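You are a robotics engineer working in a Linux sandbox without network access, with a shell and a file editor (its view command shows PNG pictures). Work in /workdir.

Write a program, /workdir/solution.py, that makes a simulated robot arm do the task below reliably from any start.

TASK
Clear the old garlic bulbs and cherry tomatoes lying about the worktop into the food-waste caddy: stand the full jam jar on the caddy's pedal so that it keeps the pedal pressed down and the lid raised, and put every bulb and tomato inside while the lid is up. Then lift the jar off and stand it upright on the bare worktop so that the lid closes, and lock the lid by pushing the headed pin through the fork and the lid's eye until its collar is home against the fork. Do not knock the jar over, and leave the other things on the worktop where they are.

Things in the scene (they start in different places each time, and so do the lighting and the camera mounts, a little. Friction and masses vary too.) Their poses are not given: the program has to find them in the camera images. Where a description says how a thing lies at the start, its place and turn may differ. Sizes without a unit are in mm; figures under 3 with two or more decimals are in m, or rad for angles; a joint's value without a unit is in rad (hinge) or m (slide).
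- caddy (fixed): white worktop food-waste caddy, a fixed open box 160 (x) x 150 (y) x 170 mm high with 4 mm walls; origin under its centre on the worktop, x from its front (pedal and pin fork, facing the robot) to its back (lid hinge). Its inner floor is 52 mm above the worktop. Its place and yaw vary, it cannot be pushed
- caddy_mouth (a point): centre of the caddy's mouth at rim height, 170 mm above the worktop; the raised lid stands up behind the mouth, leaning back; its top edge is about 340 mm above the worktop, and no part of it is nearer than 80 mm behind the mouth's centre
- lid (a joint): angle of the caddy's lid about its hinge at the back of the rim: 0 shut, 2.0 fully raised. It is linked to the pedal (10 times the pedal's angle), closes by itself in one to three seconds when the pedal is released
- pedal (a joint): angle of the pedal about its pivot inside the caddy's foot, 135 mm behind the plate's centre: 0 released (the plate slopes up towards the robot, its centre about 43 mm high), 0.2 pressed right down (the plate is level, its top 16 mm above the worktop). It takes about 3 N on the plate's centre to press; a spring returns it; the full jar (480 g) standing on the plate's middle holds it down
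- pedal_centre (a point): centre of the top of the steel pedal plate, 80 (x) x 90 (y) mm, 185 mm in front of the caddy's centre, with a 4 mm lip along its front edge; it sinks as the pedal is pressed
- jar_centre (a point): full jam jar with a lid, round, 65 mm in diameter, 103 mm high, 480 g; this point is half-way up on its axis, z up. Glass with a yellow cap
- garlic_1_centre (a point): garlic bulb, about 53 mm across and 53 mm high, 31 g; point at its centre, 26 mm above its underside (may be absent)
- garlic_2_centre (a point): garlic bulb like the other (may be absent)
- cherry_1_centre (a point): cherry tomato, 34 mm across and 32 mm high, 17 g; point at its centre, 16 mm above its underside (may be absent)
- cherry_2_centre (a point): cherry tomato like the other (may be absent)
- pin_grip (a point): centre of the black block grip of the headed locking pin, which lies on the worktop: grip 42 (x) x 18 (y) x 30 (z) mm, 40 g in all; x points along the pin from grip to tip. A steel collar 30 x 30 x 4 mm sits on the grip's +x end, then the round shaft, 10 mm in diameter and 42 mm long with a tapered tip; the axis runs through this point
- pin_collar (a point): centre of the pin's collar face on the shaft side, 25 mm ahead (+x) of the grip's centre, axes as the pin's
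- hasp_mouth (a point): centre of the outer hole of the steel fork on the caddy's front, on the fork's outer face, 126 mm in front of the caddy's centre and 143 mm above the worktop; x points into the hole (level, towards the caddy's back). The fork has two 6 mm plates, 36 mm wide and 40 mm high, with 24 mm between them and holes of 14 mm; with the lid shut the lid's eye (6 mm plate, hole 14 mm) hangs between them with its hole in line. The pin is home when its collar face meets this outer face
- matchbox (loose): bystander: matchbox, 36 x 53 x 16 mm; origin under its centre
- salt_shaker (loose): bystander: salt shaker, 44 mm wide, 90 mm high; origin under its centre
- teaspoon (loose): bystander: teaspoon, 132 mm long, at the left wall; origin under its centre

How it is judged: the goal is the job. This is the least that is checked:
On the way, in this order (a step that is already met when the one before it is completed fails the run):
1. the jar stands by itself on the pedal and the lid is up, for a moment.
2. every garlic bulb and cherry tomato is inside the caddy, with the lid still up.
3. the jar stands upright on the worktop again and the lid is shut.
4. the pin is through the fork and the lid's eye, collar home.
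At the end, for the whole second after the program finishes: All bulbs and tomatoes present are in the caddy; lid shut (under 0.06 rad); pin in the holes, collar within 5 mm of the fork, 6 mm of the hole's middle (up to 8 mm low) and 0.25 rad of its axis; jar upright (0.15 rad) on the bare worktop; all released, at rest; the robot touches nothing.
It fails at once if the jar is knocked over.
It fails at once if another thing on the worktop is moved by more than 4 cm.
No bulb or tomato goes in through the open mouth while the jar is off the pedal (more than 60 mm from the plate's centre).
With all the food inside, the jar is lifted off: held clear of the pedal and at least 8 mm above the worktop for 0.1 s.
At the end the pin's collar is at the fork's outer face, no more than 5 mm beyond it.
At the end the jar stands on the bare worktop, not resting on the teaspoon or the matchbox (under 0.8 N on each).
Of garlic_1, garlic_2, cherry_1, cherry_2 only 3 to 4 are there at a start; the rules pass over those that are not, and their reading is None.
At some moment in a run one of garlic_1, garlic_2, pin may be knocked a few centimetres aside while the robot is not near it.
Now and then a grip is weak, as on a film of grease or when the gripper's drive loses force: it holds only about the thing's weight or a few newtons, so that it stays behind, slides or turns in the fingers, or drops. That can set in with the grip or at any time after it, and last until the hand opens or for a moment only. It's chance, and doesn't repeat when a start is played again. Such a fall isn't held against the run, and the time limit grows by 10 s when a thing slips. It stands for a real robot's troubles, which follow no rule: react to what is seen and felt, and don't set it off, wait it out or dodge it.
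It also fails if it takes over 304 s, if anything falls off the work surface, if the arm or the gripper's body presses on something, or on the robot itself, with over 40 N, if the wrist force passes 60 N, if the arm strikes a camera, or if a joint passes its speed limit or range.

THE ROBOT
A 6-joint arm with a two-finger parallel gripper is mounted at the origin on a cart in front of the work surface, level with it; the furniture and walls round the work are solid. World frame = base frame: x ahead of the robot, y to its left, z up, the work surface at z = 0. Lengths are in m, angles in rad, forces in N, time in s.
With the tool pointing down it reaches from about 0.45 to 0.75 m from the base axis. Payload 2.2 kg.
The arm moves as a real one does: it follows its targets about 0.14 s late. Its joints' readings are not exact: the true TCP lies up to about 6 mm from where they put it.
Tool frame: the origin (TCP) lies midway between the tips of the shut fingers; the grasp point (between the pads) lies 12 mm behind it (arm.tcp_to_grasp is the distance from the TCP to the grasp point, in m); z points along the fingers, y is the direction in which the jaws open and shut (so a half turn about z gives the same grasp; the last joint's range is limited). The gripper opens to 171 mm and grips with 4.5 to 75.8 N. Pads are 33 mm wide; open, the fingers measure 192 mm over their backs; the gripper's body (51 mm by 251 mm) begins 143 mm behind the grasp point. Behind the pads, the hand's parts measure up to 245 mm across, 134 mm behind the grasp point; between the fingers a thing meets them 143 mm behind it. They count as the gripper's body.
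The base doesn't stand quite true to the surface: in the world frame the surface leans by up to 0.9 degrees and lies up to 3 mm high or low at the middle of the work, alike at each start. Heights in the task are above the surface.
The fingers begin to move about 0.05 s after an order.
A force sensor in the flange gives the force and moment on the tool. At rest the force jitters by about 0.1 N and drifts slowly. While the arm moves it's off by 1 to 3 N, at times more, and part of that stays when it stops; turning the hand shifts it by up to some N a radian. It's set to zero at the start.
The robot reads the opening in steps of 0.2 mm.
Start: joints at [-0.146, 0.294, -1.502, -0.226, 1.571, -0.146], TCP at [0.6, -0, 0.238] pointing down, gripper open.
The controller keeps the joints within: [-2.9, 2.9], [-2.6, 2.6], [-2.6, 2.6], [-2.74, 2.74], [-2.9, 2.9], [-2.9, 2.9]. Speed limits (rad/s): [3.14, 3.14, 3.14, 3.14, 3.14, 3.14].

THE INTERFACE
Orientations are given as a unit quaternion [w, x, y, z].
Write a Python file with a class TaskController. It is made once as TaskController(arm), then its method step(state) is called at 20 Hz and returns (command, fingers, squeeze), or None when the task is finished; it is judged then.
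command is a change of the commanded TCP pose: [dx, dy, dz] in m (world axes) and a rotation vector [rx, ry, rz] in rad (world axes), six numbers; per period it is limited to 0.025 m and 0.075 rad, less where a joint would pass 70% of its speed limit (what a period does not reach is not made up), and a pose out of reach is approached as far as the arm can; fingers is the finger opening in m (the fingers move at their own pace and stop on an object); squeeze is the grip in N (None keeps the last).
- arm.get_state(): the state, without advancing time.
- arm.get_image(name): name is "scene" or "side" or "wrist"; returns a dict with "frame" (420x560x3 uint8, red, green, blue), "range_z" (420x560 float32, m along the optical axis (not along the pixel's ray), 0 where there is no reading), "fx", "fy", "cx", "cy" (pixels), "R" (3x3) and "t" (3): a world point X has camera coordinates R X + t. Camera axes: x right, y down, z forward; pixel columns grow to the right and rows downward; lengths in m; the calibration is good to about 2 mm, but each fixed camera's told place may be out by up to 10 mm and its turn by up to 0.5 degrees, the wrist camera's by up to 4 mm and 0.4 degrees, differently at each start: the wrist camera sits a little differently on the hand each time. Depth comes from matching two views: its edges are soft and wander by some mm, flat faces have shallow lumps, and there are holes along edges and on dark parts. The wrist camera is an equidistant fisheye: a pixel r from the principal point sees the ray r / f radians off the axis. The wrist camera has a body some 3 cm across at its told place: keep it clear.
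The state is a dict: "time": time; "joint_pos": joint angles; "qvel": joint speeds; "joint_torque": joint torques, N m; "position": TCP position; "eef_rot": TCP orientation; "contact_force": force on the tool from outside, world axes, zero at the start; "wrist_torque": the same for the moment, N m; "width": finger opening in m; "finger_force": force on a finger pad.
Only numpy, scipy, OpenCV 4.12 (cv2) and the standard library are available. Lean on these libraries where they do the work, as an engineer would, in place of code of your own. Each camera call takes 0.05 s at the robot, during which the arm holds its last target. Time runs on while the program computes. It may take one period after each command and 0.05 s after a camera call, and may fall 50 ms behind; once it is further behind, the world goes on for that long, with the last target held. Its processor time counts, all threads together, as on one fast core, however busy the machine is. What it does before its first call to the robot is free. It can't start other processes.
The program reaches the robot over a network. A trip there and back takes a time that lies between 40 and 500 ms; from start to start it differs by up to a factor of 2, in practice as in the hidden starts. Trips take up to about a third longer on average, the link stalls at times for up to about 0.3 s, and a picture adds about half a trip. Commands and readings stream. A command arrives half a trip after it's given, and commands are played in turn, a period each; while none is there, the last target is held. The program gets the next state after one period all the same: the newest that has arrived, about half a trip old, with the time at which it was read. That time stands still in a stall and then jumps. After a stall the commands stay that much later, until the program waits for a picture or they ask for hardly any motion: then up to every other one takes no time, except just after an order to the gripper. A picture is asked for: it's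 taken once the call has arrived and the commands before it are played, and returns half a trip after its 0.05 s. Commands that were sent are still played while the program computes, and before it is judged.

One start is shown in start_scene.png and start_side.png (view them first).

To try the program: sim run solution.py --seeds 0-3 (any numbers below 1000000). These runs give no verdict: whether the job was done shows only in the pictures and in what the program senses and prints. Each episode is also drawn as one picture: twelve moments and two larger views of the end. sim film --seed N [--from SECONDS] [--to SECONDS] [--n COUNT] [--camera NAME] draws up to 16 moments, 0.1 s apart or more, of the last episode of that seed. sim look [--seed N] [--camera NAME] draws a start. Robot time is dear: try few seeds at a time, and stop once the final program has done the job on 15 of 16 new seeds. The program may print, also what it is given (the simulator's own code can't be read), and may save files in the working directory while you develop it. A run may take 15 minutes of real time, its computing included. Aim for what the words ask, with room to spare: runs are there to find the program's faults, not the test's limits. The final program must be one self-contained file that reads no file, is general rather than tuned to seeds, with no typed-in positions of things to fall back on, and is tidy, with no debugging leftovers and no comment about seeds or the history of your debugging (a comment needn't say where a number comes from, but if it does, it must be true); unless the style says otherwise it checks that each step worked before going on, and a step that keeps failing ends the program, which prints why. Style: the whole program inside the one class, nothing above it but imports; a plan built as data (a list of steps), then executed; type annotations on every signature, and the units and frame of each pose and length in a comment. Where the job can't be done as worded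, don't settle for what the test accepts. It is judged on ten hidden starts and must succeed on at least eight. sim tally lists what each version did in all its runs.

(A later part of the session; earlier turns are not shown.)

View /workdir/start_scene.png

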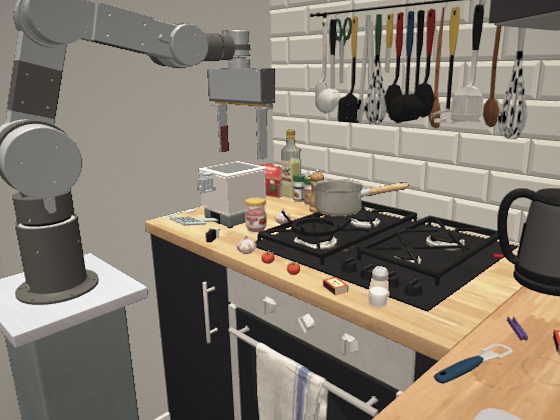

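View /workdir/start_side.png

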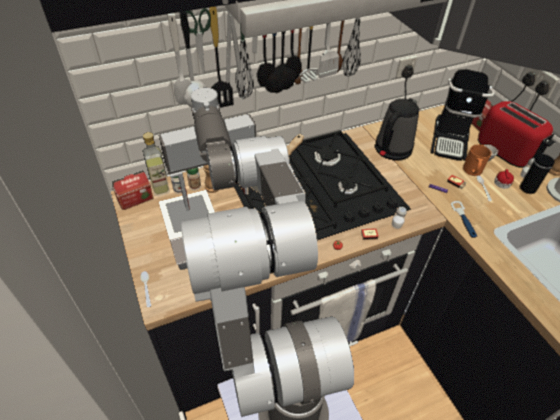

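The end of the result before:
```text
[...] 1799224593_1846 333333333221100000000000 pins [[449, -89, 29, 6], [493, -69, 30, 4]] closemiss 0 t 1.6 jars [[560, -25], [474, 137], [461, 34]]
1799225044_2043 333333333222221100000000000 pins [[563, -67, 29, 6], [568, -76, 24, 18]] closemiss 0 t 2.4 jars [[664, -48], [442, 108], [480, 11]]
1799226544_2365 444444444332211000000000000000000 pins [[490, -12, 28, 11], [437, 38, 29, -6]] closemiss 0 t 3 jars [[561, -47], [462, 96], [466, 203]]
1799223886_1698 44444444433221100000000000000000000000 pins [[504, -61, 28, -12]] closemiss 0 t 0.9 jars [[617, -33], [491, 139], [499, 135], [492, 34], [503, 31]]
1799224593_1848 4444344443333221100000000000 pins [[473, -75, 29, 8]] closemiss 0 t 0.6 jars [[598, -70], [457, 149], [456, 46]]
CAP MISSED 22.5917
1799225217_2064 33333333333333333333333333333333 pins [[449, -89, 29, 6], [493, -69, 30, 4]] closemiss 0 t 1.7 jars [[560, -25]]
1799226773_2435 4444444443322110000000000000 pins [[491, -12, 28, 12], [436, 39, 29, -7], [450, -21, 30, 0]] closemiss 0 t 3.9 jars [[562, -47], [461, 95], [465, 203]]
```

```bash
cd /workdir && cat solution.py
```

```bash
cd /workdir && cat dev/t9.py dev/replay.py dev/off.py dev/ends.py; sim tally
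```

```text
from collections import deque
from itertools import product
from types import SimpleNamespace
from typing import Any, Callable, Generator, Optional

import cv2
import numpy as np
from scipy.optimize import least_squares
from scipy.spatial.transform import Rotation


class TaskController:
    """Props the caddy open with the jar, bins the food, takes the jar off and pins the lid.

    Units are m, rad, N and s throughout. Frames:
      world  the robot's base; positions and rotations are in it unless said otherwise
      tool   origin at the TCP, z along the fingers, y along the jaws, camera on the +x side
      caddy  origin on the worktop under its centre, x from pedal to hinge, z up
      pin    origin at the grip's centre, x towards the tip, y across the 18 mm side
    A "height" is measured from the fitted worktop plane; a "z" is a world coordinate.

    Actions are generators that yield one command per period and raise RuntimeError on
    failure. The arm is very stiff, so every contact is made through a light grip that
    slips before the force grows large.
    """

    PERIOD = 0.05  # s
    UP = np.array([0.0, 0.0, 1.0])  # world
    DOWN = Rotation.from_euler("x", np.pi)  # world: fingers down, tool x ahead

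    # Arm (m): shoulder height, sideways offset, wrist link, wrist centre to TCP.
    SHOULDER, ARM_OFFSET, WRIST_LINK, TOOL_LENGTH = 0.319, 0.0875, 0.222, 0.318
    ELBOW_SPAN = (0.18, 0.59)  # m, shoulder to fourth joint, within the elbow's range
    REACH = 0.83  # m from the base axis: nothing further out can be picked up
    TCP_CEILING = 0.30  # m, world z: keeps the wrist under the cooker hood
    PAD_TOP = -0.0845  # m, tool z of the pads' upper edge
    VIEW_HEIGHT, VIEW_OPENING = 0.24, 0.09  # m, TCP height and jaw opening for overviews

    # Height map (m, world): cell size and the corners of the mapped area.
    CELL, MAP_LOW, MAP_HIGH = 0.002, np.array([0.28, -0.62]), np.array([0.92, 0.42])
    CLEARANCES = (0.004, 0.006, 0.008, 0.012, 0.016)  # m, sideways gaps a pose is graded by

    # Things (m).
    JAR_RADIUS, JAR_HEIGHT, JAR_OPENING = 0.0325, 0.103, 0.075
    FOOD_RADIUS = {"garlic": 0.025, "tomato": 0.0165}
    FEWEST_FOOD = 3
    RIM, LID_TOP, PEDAL_DOWN, PEDAL_LIP = 0.170, 0.180, 0.016, 0.056  # heights
    JAR_STAND_X = -0.182  # caddy x: the plate's middle, just clear of its lip
    HOLE = np.array([-0.126, 0.0, 0.143])  # caddy: mouth of the fork's outer hole
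    PIN_COLLAR, PIN_TIP = 0.025, 0.067  # pin x of the collar's face and of the tip
    # Boxes as (centre, half sizes): the pin's grip and collar in the pin frame; the fork's
    # plates, the lid's eye and its strap about the hole's mouth, in caddy axes.
    PIN_BOXES = (((0, 0, 0), (0.021, 0.009, 0.015)), ((0.023, 0, 0), (0.002, 0.015, 0.015)))
    FORK_BOXES = (((0.003, 0, 0), (0.003, 0.018, 0.020)),
                  ((0.033, 0, 0), (0.003, 0.018, 0.020)),
                  ((0.018, 0, 0.009), (0.003, 0.015, 0.024)),
                  ((0.030, 0, 0.033), (0.015, 0.015, 0.002)))

    # Per load: squeeze to carry and to make contact (N), speed (m/s), ground clearance (m).
    HANDLING = {"jar": SimpleNamespace(firm=28.0, light=12.0, speed=0.08, ground=0.009),
                "pin": SimpleNamespace(firm=20.0, light=9.0, speed=0.16, ground=0.015),
                "garlic": SimpleNamespace(firm=12.0, light=6.0, speed=0.22, ground=0.015),
                "tomato": SimpleNamespace(firm=8.0, light=5.0, speed=0.22, ground=0.015)}
    FREE_SPEED = 0.25  # m/s, empty hand

    def __init__(self, arm: Any) -> None:
        self.arm = arm
        self.state: dict = {}
        self.forces: deque = deque(maxlen=4)  # N, world: the latest force readings
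        self.pos, self.rot = np.zeros(3), self.DOWN  # commanded TCP pose, world
        self.opening, self.squeeze = 0.171, 10.0  # commanded, m and N
        self.load: Optional[SimpleNamespace] = None  # what is held, see _grip
        self.camera: Optional[SimpleNamespace] = None  # wrist camera, see _calibrate
        self.plane = np.zeros(3)  # worktop: z = plane . (x, y, 1), world
        self.wall = np.array([0.0, np.inf])  # left wall: y = wall . (x, 1), world
        self.caddy: Optional[SimpleNamespace] = None  # pos (world, z = 0), rot, yaw
        self.lid = "shut"  # or "up", held by the jar, or "loose": raised but free to fall
        self.contents: Optional[np.ndarray] = None  # caddy: points seen through the open mouth
        self.jar = np.full(3, np.nan)  # world: centre of the jar's base when last seen
        self.pin = np.full(3, np.nan)  # world: the pin's grip when last seen
        self.food: list = []  # kind, radius and centre (world) of food still to be binned
        self.vacant: list = []  # world: where food was looked for from close by, in vain
        self.food_total, self.binned = self.FEWEST_FOOD, 0
        shape = tuple(np.round((self.MAP_HIGH - self.MAP_LOW) / self.CELL).astype(int))
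        self.grid = self.MAP_LOW + self.CELL * (np.stack(np.indices(shape), -1) + 0.5)
        self.heights = np.zeros(shape, np.float32)  # m, what stands on each cell
        self.bare = np.zeros(shape, bool)  # cells seen to be bare worktop
        self.script = self._execute(self._plan())

    def step(self, state: dict) -> Optional[tuple]:
        """Called every period; returns (TCP change in world axes, opening, squeeze) or None."""
        if not self.state:
            self.pos, self.rot = np.array(state["position"]), self._reported_rot(state)
        self.state = state
        self.forces.append(np.array(state["contact_force"]))
        return next(self.script, None)

    # ---------------------------------------------------------------- plan

    def _plan(self) -> list:
        """The job as (name, action, check, tries); a check raises if the step did not work."""
        return [
            ("survey the worktop", self._survey, self._check_survey, 2),
            ("stand the jar on the pedal", self._jar_to_pedal, self._check_lid_up, 6),
            ("bin the food", self._bin_food, self._check_worktop_clear, 9),
            ("stand the jar on the worktop", self._jar_to_worktop, self._check_lid_shut, 6),
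            ("pin the lid", self._lock_lid, self._check_locked, 7),
        ]

    def _execute(self, plan: list) -> Generator:
        for name, action, check, tries in plan:
            for attempt in range(1, tries + 1):
                try:
                    yield from action()
                    yield from check()
                    self._say(f"done: {name}")
                    break
                except (RuntimeError, ValueError) as problem:
                    reason = str(problem)
                    self._say(f"{name}, try {attempt}: {reason}")
                    yield from self._recover()
            else:
                self._say(f"STOPPED: could not {name}: {reason}")
                return
        yield from self._wait(0.5)

    def _say(self, text: str) -> None:
        print(f"[{self.state['time']:6.1f} s] {text}")

    def _recover(self) -> Generator:
        """After a failure: put down whatever is held and leave the hand open and clear."""
        try:
            if self.load is not None:
                yield from self._put_aside()
        except (RuntimeError, ValueError) as problem:
            self._say(f"while putting the load down: {problem}")
        try:
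            if self.load is not None or self.opening == 0.0:
                yield from self._release()
        except RuntimeError as problem:
            self._say(f"while drawing back: {problem}")

    # ---------------------------------------------------------------- survey

    def _survey(self) -> Generator:
        yield from self._settle()
        view = yield from self._look()
        self._locate_wall(view)
        self._locate_caddy(view)
        # A first small move and a full wait bring the commanded pose into line with the arm.
        yield from self._move(self.pos + 0.015 * self.UP, self.DOWN, 0.1)
        yield from self._wait(0.8)
        self.pos, self.rot = np.array(self.state["position"]), self._reported_rot(self.state)
        view = yield from self._view(self.caddy.pos[:2] - [0.03, 0.0], 0.27)
        self._locate_wall(view)
        self._locate_caddy(view)
        for target in self._sweep(wide=False):
            yield from self._view(target)

    def _check_survey(self) -> Generator:
        if np.isnan(self.jar[0]):
            raise RuntimeError("the jar is not to be seen")
        self.food_total = max(self.food_total, len(self.food))
        self._say(f"found {[item.kind for item in self.food]}")
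        yield from self._wait(self.PERIOD)

    def _sweep(self, wide: bool) -> list:
        """Points (world x, y) to look at so as to cover the worktop within reach."""
        polar = [(0.68, -0.1), (0.56, -0.5), (0.50, -0.12), (0.50, 0.25)]  # m, rad about the base
        if wide:
            polar += [(0.62, 0.45), (0.78, 0.25), (0.78, -0.15), (0.76, -0.5), (0.66, -0.75)]
        return [r * np.array([np.cos(a), np.sin(a)]) for r, a in polar]

    # ---------------------------------------------------------------- jar

    def _jar_to_pedal(self) -> Generator:
        pin = self._find_pin((yield from self._see_jar(self.jar)))
        if self._on_pedal(self.jar, 0.018):
            return
        if pin is not None:
            yield from self._keep_pin_off_pedal(*pin, 0.012)
        self._erase(self.jar, self.JAR_RADIUS + 0.005)
        for stand, rot, grip in self._pedal_poses():
            try:
                pick = self._jar_pick_rot(rot, grip)
                break
            except RuntimeError:
                continue
        else:
            raise RuntimeError("no one grip suits both the jar's place and the pedal")
        yield from self._take_jar(pick, grip)
        yield from self._carry_jar(stand + (self.PEDAL_LIP + 0.009) * self.UP, rot)
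        yield from self._set_down(self.PEDAL_DOWN)
        self.lid, self.jar = "up", stand + self.PEDAL_DOWN * self.UP
        yield from self._release()

    def _check_lid_up(self) -> Generator:
        view = yield from self._view(self._from_caddy([-0.09, 0.0, 0.0])[:2])
        if self._find_jar(view) is None or not self._on_pedal(self.jar, 0.02):
            raise RuntimeError("the jar does not stand on the middle of the pedal")
        self._inspect_mouth(view)

    def _jar_to_worktop(self) -> Generator:
        yield from self._see_jar(self.jar)
        if not self._on_pedal(self.jar, 0.07) and self._height(self.jar) < 0.006:
            if self.lid != "shut":
                yield from self._keep_pin_off_pedal(*(yield from self._seek_pin()), 0.03)
                yield from self._wait(2.0)
            return
        self._erase(self.jar, self.JAR_RADIUS + 0.005)
        for _, rot, grip in self._pedal_poses(self.jar):
            offset = -self._jar_tcp(np.zeros(3), rot, grip)
            try:
                spot, put = self._free_spot(self.jar, rot, rot.inv().apply(offset),
                                            self.JAR_RADIUS, self.JAR_OPENING)
                break
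            except RuntimeError:
                continue
        else:
            raise RuntimeError("no grip or no free spot for the jar")
        yield from self._take_jar(rot, grip)
        yield from self._carry_jar(spot + 0.009 * self.UP, put)
        yield from self._set_down(0.0)
        self.jar = spot
        yield from self._release()

    def _keep_pin_off_pedal(self, pos: np.ndarray, rot: Rotation, margin: float) -> Generator:
        """Moves the pin at this pose (world) away if its axis comes within `margin` m of the
        pedal's plate, where it could jam it."""
        axis = pos + np.outer(np.linspace(-0.021, self.PIN_TIP, 9), rot.apply([1.0, 0, 0]))
        offset = abs(self._to_caddy(axis)[:, :2] - [self.JAR_STAND_X, 0])
        if (offset < np.array([0.04, 0.045]) + margin).all(1).any():
            self._say("moving the pin away from the pedal")
            yield from self._take_pin(pos, rot)
            yield from self._put_on_free_spot()

    def _check_lid_shut(self) -> Generator:
        view = yield from self._view((self.jar[:2] + self.caddy.pos[:2]) / 2 - [0.02, 0.0])
        if self._find_jar(view) is None:
            yield from self._see_jar(self.jar)
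        if abs(self._height(self.jar)) > 0.005 or self._on_pedal(self.jar, 0.07):
            raise RuntimeError("the jar does not stand on the bare worktop")
        if not self._lid_seen_shut(view):
            raise RuntimeError("the lid is not shut")

    def _see_jar(self, near: np.ndarray) -> Generator:
        """Finds the standing jar, looking first at `near` (world); returns the view."""
        for target in [near[:2]] + self._sweep(wide=False):
            view = yield from self._view(target)
            if self._find_jar(view) is not None:
                return view
        raise RuntimeError("no upright jar is to be seen")

    def _jar_tcp(self, base: np.ndarray, rot: Rotation, grip: Any) -> np.ndarray:
        """TCP (world) with the grasp point on the jar's axis, `grip` m above its base."""
        return base + np.multiply.outer(grip, self.UP) + rot.apply([0, 0, self.arm.tcp_to_grasp])

    def _pedal_poses(self, base: Optional[np.ndarray] = None) -> list:
        """Ways to hold the jar on the pedal clear of wall, fork and swinging lid, best first.

        Each is (spot on the worktop under the jar, hand rotation, grip height on the jar).
        `base` (world) is where the jar already stands, if it does.
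        """
        shifts = (0.0, -0.005, -0.01) if base is None else (0.0,)  # caddy y, off the wall
        shift, grip, yaw, lean = np.array(list(product(
            shifts, (0.05, 0.065, 0.08, 0.09), np.radians(np.arange(-70, 71, 5)),
            np.radians((0, 10, 15, 20, 25, 30))))).T
        if base is None:
            stands = self._from_caddy(np.c_[0 * shift + self.JAR_STAND_X, shift, 0 * shift])
            bases = stands + self.PEDAL_DOWN * self.UP
        else:
            stands = bases = np.tile(base, (len(shift), 1))
        rots = self._hand_rot(yaw, lean)
        room = self._room(self._jar_tcp(bases, rots, grip), rots, self.JAR_OPENING, swing=True)
        score = room - 0.002 * abs(yaw) - 0.008 * lean + 0.3 * shift - 0.08 * grip
        return [(stands[i], rots[i], grip[i]) for i in np.argsort(-score)[:60] if room[i] > 0]

    def _jar_pick_rot(self, rot: Rotation, grip: float) -> Rotation:
        """`rot` turned about the vertical so that the hand fits round the jar where it is."""
        turn = np.radians(np.arange(-120, 121, 10))
        rots = Rotation.from_euler("z", turn[:, None]) * rot
        room = self._room(self._jar_tcp(self.jar, rots, grip), rots, self.JAR_OPENING,
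                          swing=self.lid == "up")
        return rots[self._best(room, 0.003 * abs(turn), "jar")]

    def _take_jar(self, rot: Rotation, grip: float) -> Generator:
        """Grips the jar `grip` m above its base with hand rotation `rot` (world) and lifts it."""
< truncated lines 288-1271 >
...elf._raster(xyz[keep], wood[keep]) > 0
        self.bare[seen] = (cv2.medianBlur(wooden.astype(np.uint8), 3) > 0)[seen]

    def _locate_wall(self, view: SimpleNamespace) -> None:
        """Fits a line to the leftmost upright surface."""
        high = view.xyz[view.height > 0.05]
        high = high[abs(high[:, 1] - np.percentile(high[:, 1], 97)) < 0.012]
        if len(high) < 500 or np.ptp(high[:, 0]) < 0.2:
            raise RuntimeError("the wall is not to be seen")
        self.wall = np.polyfit(high[:, 0], high[:, 1], 1)
        self.heights[self._wall_gap(self.grid[:, :, None]) < 0.014] = 0

    def _locate_caddy(self, view: SimpleNamespace) -> None:
        """Finds the caddy by its shut lid, the one broad flat top at that height."""
        level = abs(view.height - self.LID_TOP) < 0.006
        level &= self._wall_gap(view.xyz[:, None]) > 0.012
        blobs = self._blobs(view.xyz[level], 0.05)
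        if not blobs:
            raise RuntimeError("the caddy is not to be seen")
        lid = max(blobs, key=lambda blob: blob[1])[0][:, :2]
        centre, _, angle = cv2.minAreaRect(lid.astype(np.float32))
        yaw = np.radians((angle + 45) % 90 - 45)
        # The patch has rounded corners and trimmed sides, so refit to the lid's four edges.
        centre, top = np.array(centre), view.xyz[level, :2]  # world x, y
        for _ in range(2):
            axes = Rotation.from_euler("z", yaw).as_matrix()[:2, :2]
            local = (top - centre) @ axes
            local = local[(abs(local) < [0.09, 0.085]).all(1)]
            shift, slopes = np.zeros(2), []
            for k, side in product((0, 1), (-1, 1)):
                strips = [(c, local[abs(local[:, 1 - k] - c) < 0.004, k] * side)
                          for c in np.r_[-0.064:-0.02:0.008, 0.024:0.068:0.008]]
                edge = np.array([(c, side * s.max()) for c, s in strips if len(s)])
                edge = edge[abs(edge[:, 1] - np.median(edge[:, 1])) < 0.004]
                if len(edge) > 3:
                    slope, middle = np.polyfit(edge[:, 0], edge[:, 1], 1)
                    shift[k] += middle / 2
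                    slopes.append(slope if k else -slope)
            if len(slopes) == 4:
                centre, yaw = centre + axes @ shift, yaw + np.median(slopes)
        rot = Rotation.from_euler("z", yaw)
        self.caddy = SimpleNamespace(pos=np.r_[centre, 0.0], rot=rot, yaw=yaw,
                                     grid=(self.grid - centre) @ rot.as_matrix()[:2, :2])
        x, y = self.caddy.grid[..., 0], abs(self.caddy.grid[..., 1])
        self.heights[(x > -0.14) & (x < 0.095) & (y < 0.09) & (self.heights > 0.115)] = 0

    def _outside_caddy(self, view: SimpleNamespace) -> np.ndarray:
        """Which of a view's points lie beyond the caddy's box, seen from above."""
        return (abs(self._to_caddy(view.xyz)[:, :2]) > [0.087, 0.082]).any(1)

    def _fit_cap(self, view: SimpleNamespace) -> Optional[tuple]:
        """Centre and upward normal (world) of the top of the jar's yellow cap."""
        yellow = (view.hue > 14) & (view.hue < 36) & (view.sat > 0.33) & (view.height > 0.075)
        yellow &= self._outside_caddy(view) & (np.linalg.norm(view.xyz[:, :2], axis=1) < self.REACH)
        for points, area in self._blobs(view.xyz[yellow], 0.03):
            top = points[points[:, 2] > np.percentile(points[:, 2], 30)]
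            for band in (0.004, 0.002, 0.002):
                middle = top.mean(0)
                axes = np.linalg.svd(top - middle, full_matrices=False)[2]
                top = points[abs((points - middle) @ axes[2]) < band]
            flat = ((top - middle) @ axes[:2].T).astype(np.float32)
            centre, radius = cv2.minEnclosingCircle(flat * 1000)
            if area > 0.0015 and 26 < radius < 37 and abs(axes[2, 2]) > 0.7:
                return middle + np.array(centre) / 1000 @ axes[:2], axes[2] * np.sign(axes[2, 2])
        return None

    def _find_jar(self, view: SimpleNamespace) -> Optional[np.ndarray]:
        """Notes and returns the centre (world) of the standing jar's base."""
        cap = self._fit_cap(view)
        if cap is None or cap[1][2] < np.cos(0.25):
            return None
        self.jar = cap[0] - self.JAR_HEIGHT * self.UP
        if self._on_pedal(self.jar, 0.05):
            self.lid = "up"
        elif self.lid == "up":
            self.lid = "loose"
        return self.jar

    def _track_food(self, view: SimpleNamespace) -> list:
        """Merges the food in a view into the list of known food and returns those pieces."""
        seen: list = []
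        for kind, centre in self._find_food(view):
            if sum(np.linalg.norm(place - centre) < 0.012 for place in self.vacant) >= 2:
                continue
            known = [f for f in self.food if f.kind == kind and not self._among(f, seen)
                     and np.linalg.norm(f.centre - centre) < 1.2 * f.radius]
            item = known[0] if known else SimpleNamespace(
                kind=kind, radius=self.FOOD_RADIUS[kind], misses=0)
            item.centre = centre
            self.food += [] if known else [item]
            seen.append(item)
        self.food = [f for f in self.food if self.heights[self._within(f.centre, 0.01)].max() > 0]
        return seen

    def _find_food(self, view: SimpleNamespace) -> list:
        """Kind and centre (world) of each red or pale ball of the right size outside the caddy."""
        loose = self._outside_caddy(view) & (view.height < 0.115)
        loose &= ~(np.linalg.norm(view.xyz[:, :2] - self.jar[:2], axis=1) < self.JAR_RADIUS + 0.004)
        loose &= self._wall_gap(view.xyz[:, None]) > 0.008
        colours = {"tomato": ((view.hue < 13) | (view.hue > 168)) & (view.sat > 0.47),
                   "garlic": (view.sat < 0.45) & (view.val > 0.33)}
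        found = []
        for kind, radius in self.FOOD_RADIUS.items():
            points = view.xyz[loose & colours[kind]]
            tops = np.maximum(self._raster(points, self._height(points)), 0)
            smooth = cv2.GaussianBlur(tops, (0, 0), 0.5 * radius / self.CELL)
            peaks = (smooth == cv2.dilate(smooth, self._disc(radius))) & (smooth > 0.5 * radius)
            for xy in self.grid[peaks]:
                centre = self._fit_ball(points, xy, radius)
                if centre is not None and self._lies_free(view, loose, centre, kind):
                    if all(np.linalg.norm(centre - other) > radius for _, other in found):
                        found.append((kind, centre))
        return found

    def _fit_ball(self, points: np.ndarray, xy: np.ndarray, radius: float) -> Optional[np.ndarray]:
        """Centre (world) of a ball of `radius` fitted to the points about `xy`, if it fits."""
        near = points[np.linalg.norm(points[:, :2] - xy, axis=1) < 1.25 * radius]
        if len(near) < 40 or np.linalg.norm(xy) > self.REACH:
            return None
        sample = near[::len(near) // 300 + 1]
        guess = np.r_[xy, np.percentile(near[:, 2], 90) - radius]
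        centre = least_squares(lambda c: np.linalg.norm(sample - c, axis=1) - radius, guess,
                               loss="soft_l1", f_scale=0.002, x_scale=0.01, max_nfev=15).x
        on = abs(np.linalg.norm(near - centre, axis=1) - radius) < 0.2 * radius
        cover = len(np.unique(np.round(near[on, :2] / 0.004), axis=0)) * 0.004 ** 2
        if on.mean() < 0.7 or cover < 0.5 * np.pi * radius ** 2:
            return None
        bulge = np.sqrt(np.linalg.eigvalsh(np.cov(near[on].T))[0])  # m, spread off a plane
        return centre if bulge > 0.09 * radius else None

    def _lies_free(self, view: SimpleNamespace, loose: np.ndarray, centre: np.ndarray,
                   kind: str) -> bool:
        """Whether a ball at `centre` (world) is a thing of its own, not part of another."""
        radius = self.FOOD_RADIUS[kind]
        top = loose & (np.linalg.norm(view.xyz[:, :2] - centre[:2], axis=1) < 0.6 * radius)
        over, lift = view.xyz[top, 2], self._height(centre) - radius
        if kind == "garlic" and top.any() and np.median(view.val[top]) < 0.55:
            return False  # glare on something dark
        if lift < -0.6 * radius or (over > centre[2] + radius + 0.014).sum() > 10:
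            return False
        ring = self._within(centre, radius + 0.016) & ~self._within(centre, radius + 0.006)
        around = self.heights[ring]
        # Only the hob or the pedal can hold it up, and then no bare worktop surrounds it.
        return bool(np.median(around) < self._height(centre) + 0.2 * radius
                    and (lift < 0.012 or self.bare[ring].mean() < 0.25 and lift < 0.05))

    @staticmethod
    def _box_distance(points: np.ndarray, boxes: tuple) -> np.ndarray:
        """Signed distance (m) from each point to a union of boxes in the same frame."""
        centres, halves = np.array(boxes).transpose(1, 0, 2)
        q = abs(points[:, None] - centres) - halves
        return (np.linalg.norm(np.maximum(q, 0), axis=2) + np.minimum(q.max(2), 0)).min(1)

    def _pin_distance(self, points: np.ndarray) -> np.ndarray:
        """Signed distance from points (pin frame) to the pin."""
        radius = np.interp(points[:, 0], (self.PIN_TIP - 0.008, self.PIN_TIP), (0.005, 0.003))
        q = np.c_[abs(points[:, 0] - 0.045) - 0.022, np.hypot(points[:, 1], points[:, 2]) - radius]
        shaft = np.linalg.norm(np.maximum(q, 0), axis=1) + np.minimum(q.max(1), 0)
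        return np.minimum(shaft, self._box_distance(points, self.PIN_BOXES))

    def _fit_pin(self, points: np.ndarray, pos: np.ndarray, rots: list) -> tuple:
        """Fits the pin to points (world), starting near `pos` with the best of `rots`.

        Returns its position and rotation (world) and how well the points bear it out, 0..1.
        """
        sample = points[::len(points) // 1200 + 1]
        starts = [(pos + rot.apply([slide, 0, 0]), rot)
                  for rot in rots for slide in np.arange(-0.012, 0.0121, 0.002)]
        pos, rot = max(starts, key=lambda start: np.exp(-(self._pin_distance(
            (sample - start[0]) @ start[1].as_matrix()) / 0.003) ** 2).sum())
        for band in (0.008, 0.004):
            local = rot.inv().apply(points - pos)
            local = local[self._pin_distance(local) < band]
            if len(local) < 60:
                return pos, rot, 0.0
            local = local[::len(local) // 800 + 1]
            change = least_squares(
                lambda c: np.r_[self._pin_distance((local - c[:3]) @ Rotation.from_rotvec(
                    c[3:]).as_matrix()), 0.1 * c[:3], 0.004 * c[3:]],
                np.zeros(6), loss="soft_l1", f_scale=0.001, x_scale=[0.01] * 3 + [0.3] * 3,
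                max_nfev=15).x
            pos, rot = pos + rot.apply(change[:3]), rot * Rotation.from_rotvec(change[3:])
        local = rot.inv().apply(points - pos)
        distance = self._pin_distance(local)
        on = local[abs(distance) < 0.002]
        length = np.histogram(on[:, 0], np.arange(-0.02, 0.066, 0.005))[0] > 3
        return pos, rot, float(length.mean() * len(on) / max(1, (distance < 0.005).sum()))

    def _find_pin(self, view: SimpleNamespace,
                  near: Optional[np.ndarray] = None) -> Optional[tuple]:
        """The lying pin's pose (world), looked for about `near` (world) if that is given.

        Glare can make the black grip look pale, so on the open worktop a close fit of the
        shape is enough; a looser fit must also show a dark grip on a bright shaft.
        """
        loose = self._outside_caddy(view) & (view.height > 0.013) & (view.height < 0.085)
        loose &= np.linalg.norm(view.xyz[:, :2], axis=1) < self.REACH
        if near is not None:
            loose &= np.linalg.norm(view.xyz[:, :2] - near[:2], axis=1) < 0.07
        best, least = None, 0.55
        for blob, area in (self._blobs(view.xyz[loose & (view.val < 0.5)], 0.012)
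                           + self._blobs(view.xyz[loose & (view.height < 0.036)], 0.012)):
            centre, size, angle = cv2.minAreaRect(blob[:, :2].astype(np.float32))
            bare = self.bare[self._within(np.array(centre), 0.07)].mean()
            grip_sized = 0.0003 < area < 0.0022 and 0.025 < max(size) < 0.07
            if least > 0.9 or bare == 0 or not grip_sized:
                continue
            heading = np.radians(angle + 90 * (size[1] > size[0]))
            around = np.linalg.norm(view.xyz[:, :2] - centre, axis=1) < 0.08
            points, bright = view.xyz[around], view.val[around]
            top = np.percentile(blob[:, 2], 70)
            for roll, half in ((0, 0.015), (np.pi / 2, 0.009)):
                rots = [Rotation.from_euler("ZYX", [heading + flip, pitch, roll])
                        for flip, pitch in product((0, np.pi), (0, -0.17, 0.17))]
                pos, rot, support = self._fit_pin(points, np.r_[centre, top - half], rots)
                local = rot.inv().apply(points - pos)
                on = abs(self._pin_distance(local)) < 0.002
                shaft, grip = bright[on & (local[:, 0] > 0.03)], bright[on & (local[:, 0] < 0.018)]
                if support <= least or min(len(shaft), len(grip)) < 20:
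                    continue
                contrast = np.median(shaft) > max(0.25, 1.3 * np.median(grip))
                if contrast or (support > 0.8 and bare > 0.4):
                    best, least = (pos, rot), support
        if best is not None:
            self.pin = best[0]
        return best

    def _find_seated_pin(self, view: SimpleNamespace) -> Optional[tuple]:
        """The pose (world) of the pin if it hangs in the fork, from its grip and collar."""
        x, y, z = (self._to_caddy(view.xyz) - self.HOLE).T
        out = (x > -0.09) & (x < -0.002) & (abs(y) < 0.025) & (z > -0.017) & (z < 0.025)
        if out.sum() < 200:
            return None
        guess = self._from_caddy(self.HOLE + [np.percentile(x[out], 1) + 0.021, 0, -0.005])
        rots = [self.caddy.rot * Rotation.from_euler("YX", [-0.12, roll])
                for roll in np.arange(-1.5, 1.6, 0.25)]
        pos, rot, support = self._fit_pin(view.xyz[out], guess, rots)
        return (pos, rot) if support > 0.3 and self._in_fork(pos, rot) else None

    def _fit_fork(self, view: SimpleNamespace) -> np.ndarray:
        """The mouth of the fork's hole (world), from the fork and the lid's strap."""
        hole = self._from_caddy(self.HOLE)
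        local = self.caddy.rot.inv().apply(view.xyz - hole)
        local = local[(abs(local - [0.018, 0, 0.022]) < [0.022, 0.026, 0.02]).all(1)]
        if len(local) < 200:
            raise RuntimeError("the fork is not to be seen")
        local = local[::len(local) // 1500 + 1]
        shift = least_squares(
            lambda c: np.r_[self._box_distance(local - c, self.FORK_BOXES), 0.1 * c], np.zeros(3),
            loss="soft_l1", f_scale=0.001, x_scale=0.01).x
        return hole + self.caddy.rot.apply(shift)
```

```text
from replay import *
for r in sys.argv[1:]:
    pins=[];cnt=[];jars=[];miss=0;T=0;n_=0
    def cb(c,v,i,st,n,im):
        global miss,T,n_
        if i<1: return
        cap=c._fit_cap(v)
        if cap is not None:
            q=(cap[0][:2]*1000).round()
            if not any(np.linalg.norm(q-a)<8 for a in jars): jars.append(q)
        if n[-2] in('_check_jar_grip','_take_jar') and cap is None: print('CAP MISSED',st['time'])
        if c.load is None:
            cnt.append(len(c.food))
            if n[-2] in('_view','_take_pin'):
                t=time.time();p=c._find_pin(v);T=max(T,time.time()-t);n_+=1
                if p:
                    q=np.r_[p[0][:2]*1000,30*p[1].apply([1,0,0])[:2]].round()
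                    if not any(np.linalg.norm(q-a)<7 for a in pins): pins.append(q)
                elif n[-2]=='_take_pin': miss+=1
    replay(r,cb);print(r[-15:],''.join(map(str,cnt)),'pins',[p.tolist() for p in pins],'closemiss',miss,'t %.1f'%T,'jars',[p.tolist() for p in jars])
from off import *
from types import SimpleNamespace as NS
def replay(r,cb):
    S,I=load(r);c=mk()
    for i,(im,st,d,n) in enumerate(I):
        c.load=d['load'] and NS(**d['load']);c.lid=d.get('lid') or ('up' if d['lid_up'] else 'shut')
        v=look(c,im,st);c.pos=d['pos'];c.rot=d['rot']
        if i<2: c._locate_wall(v);c._locate_caddy(v)
        cb(c,v,i,st,n,im)
    return c
if __name__=='__main__':
  for r in sys.argv[1:]:
    def cb(c,v,i,st,n,im):
        if c.load is not None: return
        p=c._find_pin(v);q=c._find_seated_pin(v);s=''
        if q: s='SEAT %s %s'%((c.caddy.rot.inv().apply(q[0]+q[1].apply([.025,0,0])-c._fit_fork(v))*1000).round(1),(c.caddy.rot.inv()*q[1]).as_euler('ZYX').round(2))
        print('%.0f'%st['time'],n[-2],[(f.kind[0],(f.centre[:2]*1000).round().tolist()) for f in v.food],p and ((p[0]*1000).round(),p[1].as_euler('ZYX').round(2)),s)
        if 55<st['time']<60: showmap(c,'map_%s.png'%r[-3:])
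    replay(r,cb)
import sys,time; sys.path.insert(0,'/workdir')
from u import *
from solution import TaskController as TC
class Arm:
    tcp_to_grasp=.0115
    def get_image(s,n): return s.im
def look(c,im,st):
    c.arm.im=im;c.state=st;c.pos=np.array(st['position']);c.rot=rot(st['eef_rot']);c.forces.append(np.zeros(3))
    c._settle=lambda *a:iter(())
    g=c._look()
    try:
        while 1: next(g)
    except StopIteration as e: return e.value
def mk(): return TC(Arm())
def showmap(c,f,swing=False):
    h=c._obstacles(swing)[::-1,::-1];a=cv2.applyColorMap(np.clip(np.sqrt(h/.25)*255,0,255).astype(np.uint8),cv2.COLORMAP_TURBO);a[c.bare[::-1,::-1]&(h<.004)]=(200,200,200)
    cv2.imwrite(f,cv2.resize(a,None,fx=2.5,fy=2.5,interpolation=0))
def load(name):
    S=[];I=[]
    for fn in sorted(glob.glob(name+'*')):
        f=open(fn,'rb')
        try:
            while 1:
                r=pickle.load(f);(S if r[0]=='st' else I).append(r[1:])
        except Exception: pass
    I.sort(key=lambda r:r[1]['time'])
    return S,I
def dump(S,sel,every=1):
    for i,(st,p,sq,op,n) in enumerate(S):
        if sel(st['time'],n) and i%every==0: print('%.2f'%st['time'],p,((st['position']-p)*1000).round(1),st['contact_force'].round(1),'w %.4f f %.1f/%.0f'%(st['width'],st['finger_force'],sq),'>'.join(x[1:] for x in n[1:] if x not in('_command','_wait'))[-50:])
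import sys,cv2,numpy as np
o=[cv2.imread(f)[675:] for f in sys.argv[1:]]
o=[np.hstack([a[:330,130:600],cv2.resize(a[150:400,680:1050],(488,330))]) for a in o]
if len(o)%2:o.append(o[0]*0)
cv2.imwrite('e.png',np.vstack([np.hstack(o[i:i+2]) for i in range(0,len(o),2)]))
versions 1-4: 6 runs
version 5, dev/dbg.py: 4 runs, on seeds 100-103; peak wrist force 12 N, highest fall 46 mm
version 6, dev/inj_A.py: 1 runs, on seeds 101; peak wrist force 10 N, highest fall 110 mm
version 7, dev/inj_B.py: 1 runs, on seeds 103; peak wrist force 10 N, highest fall 65 mm
version 8, dev/inj_C.py: 1 runs, on seeds 100; peak wrist force 7 N, highest fall 18 mm
version 9, dev/inj_A.py: 1 runs, on seeds 13; peak wrist force 30 N, highest fall 66 mm
version 10, dev/inj_B.py: 1 runs, on seeds 9; peak wrist force 16 N, highest fall 37 mm
version 11, dev/dbg.py: 1 runs, on seeds 9; peak wrist force 10 N, highest fall 44 mm
version 12, dev/dbg.py: 1 runs, on seeds 9; peak wrist force 14 N, highest fall 45 mm
version 13, solution.py: 4 runs, on seeds 200-203; peak wrist force 10 N, highest fall 46 mm
version 14, dev/dbg.py: 1 runs, on seeds 201; peak wrist force 11 N, highest fall 46 mm
version 15, solution.py: 4 runs, on seeds 300-303; peak wrist force 12 N, highest fall 46 mm
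version 16, dev/dbg2.py: 1 runs, on seeds 301; peak wrist force 3 N, highest fall 0 mm
The program as it stands hasn't run.
```

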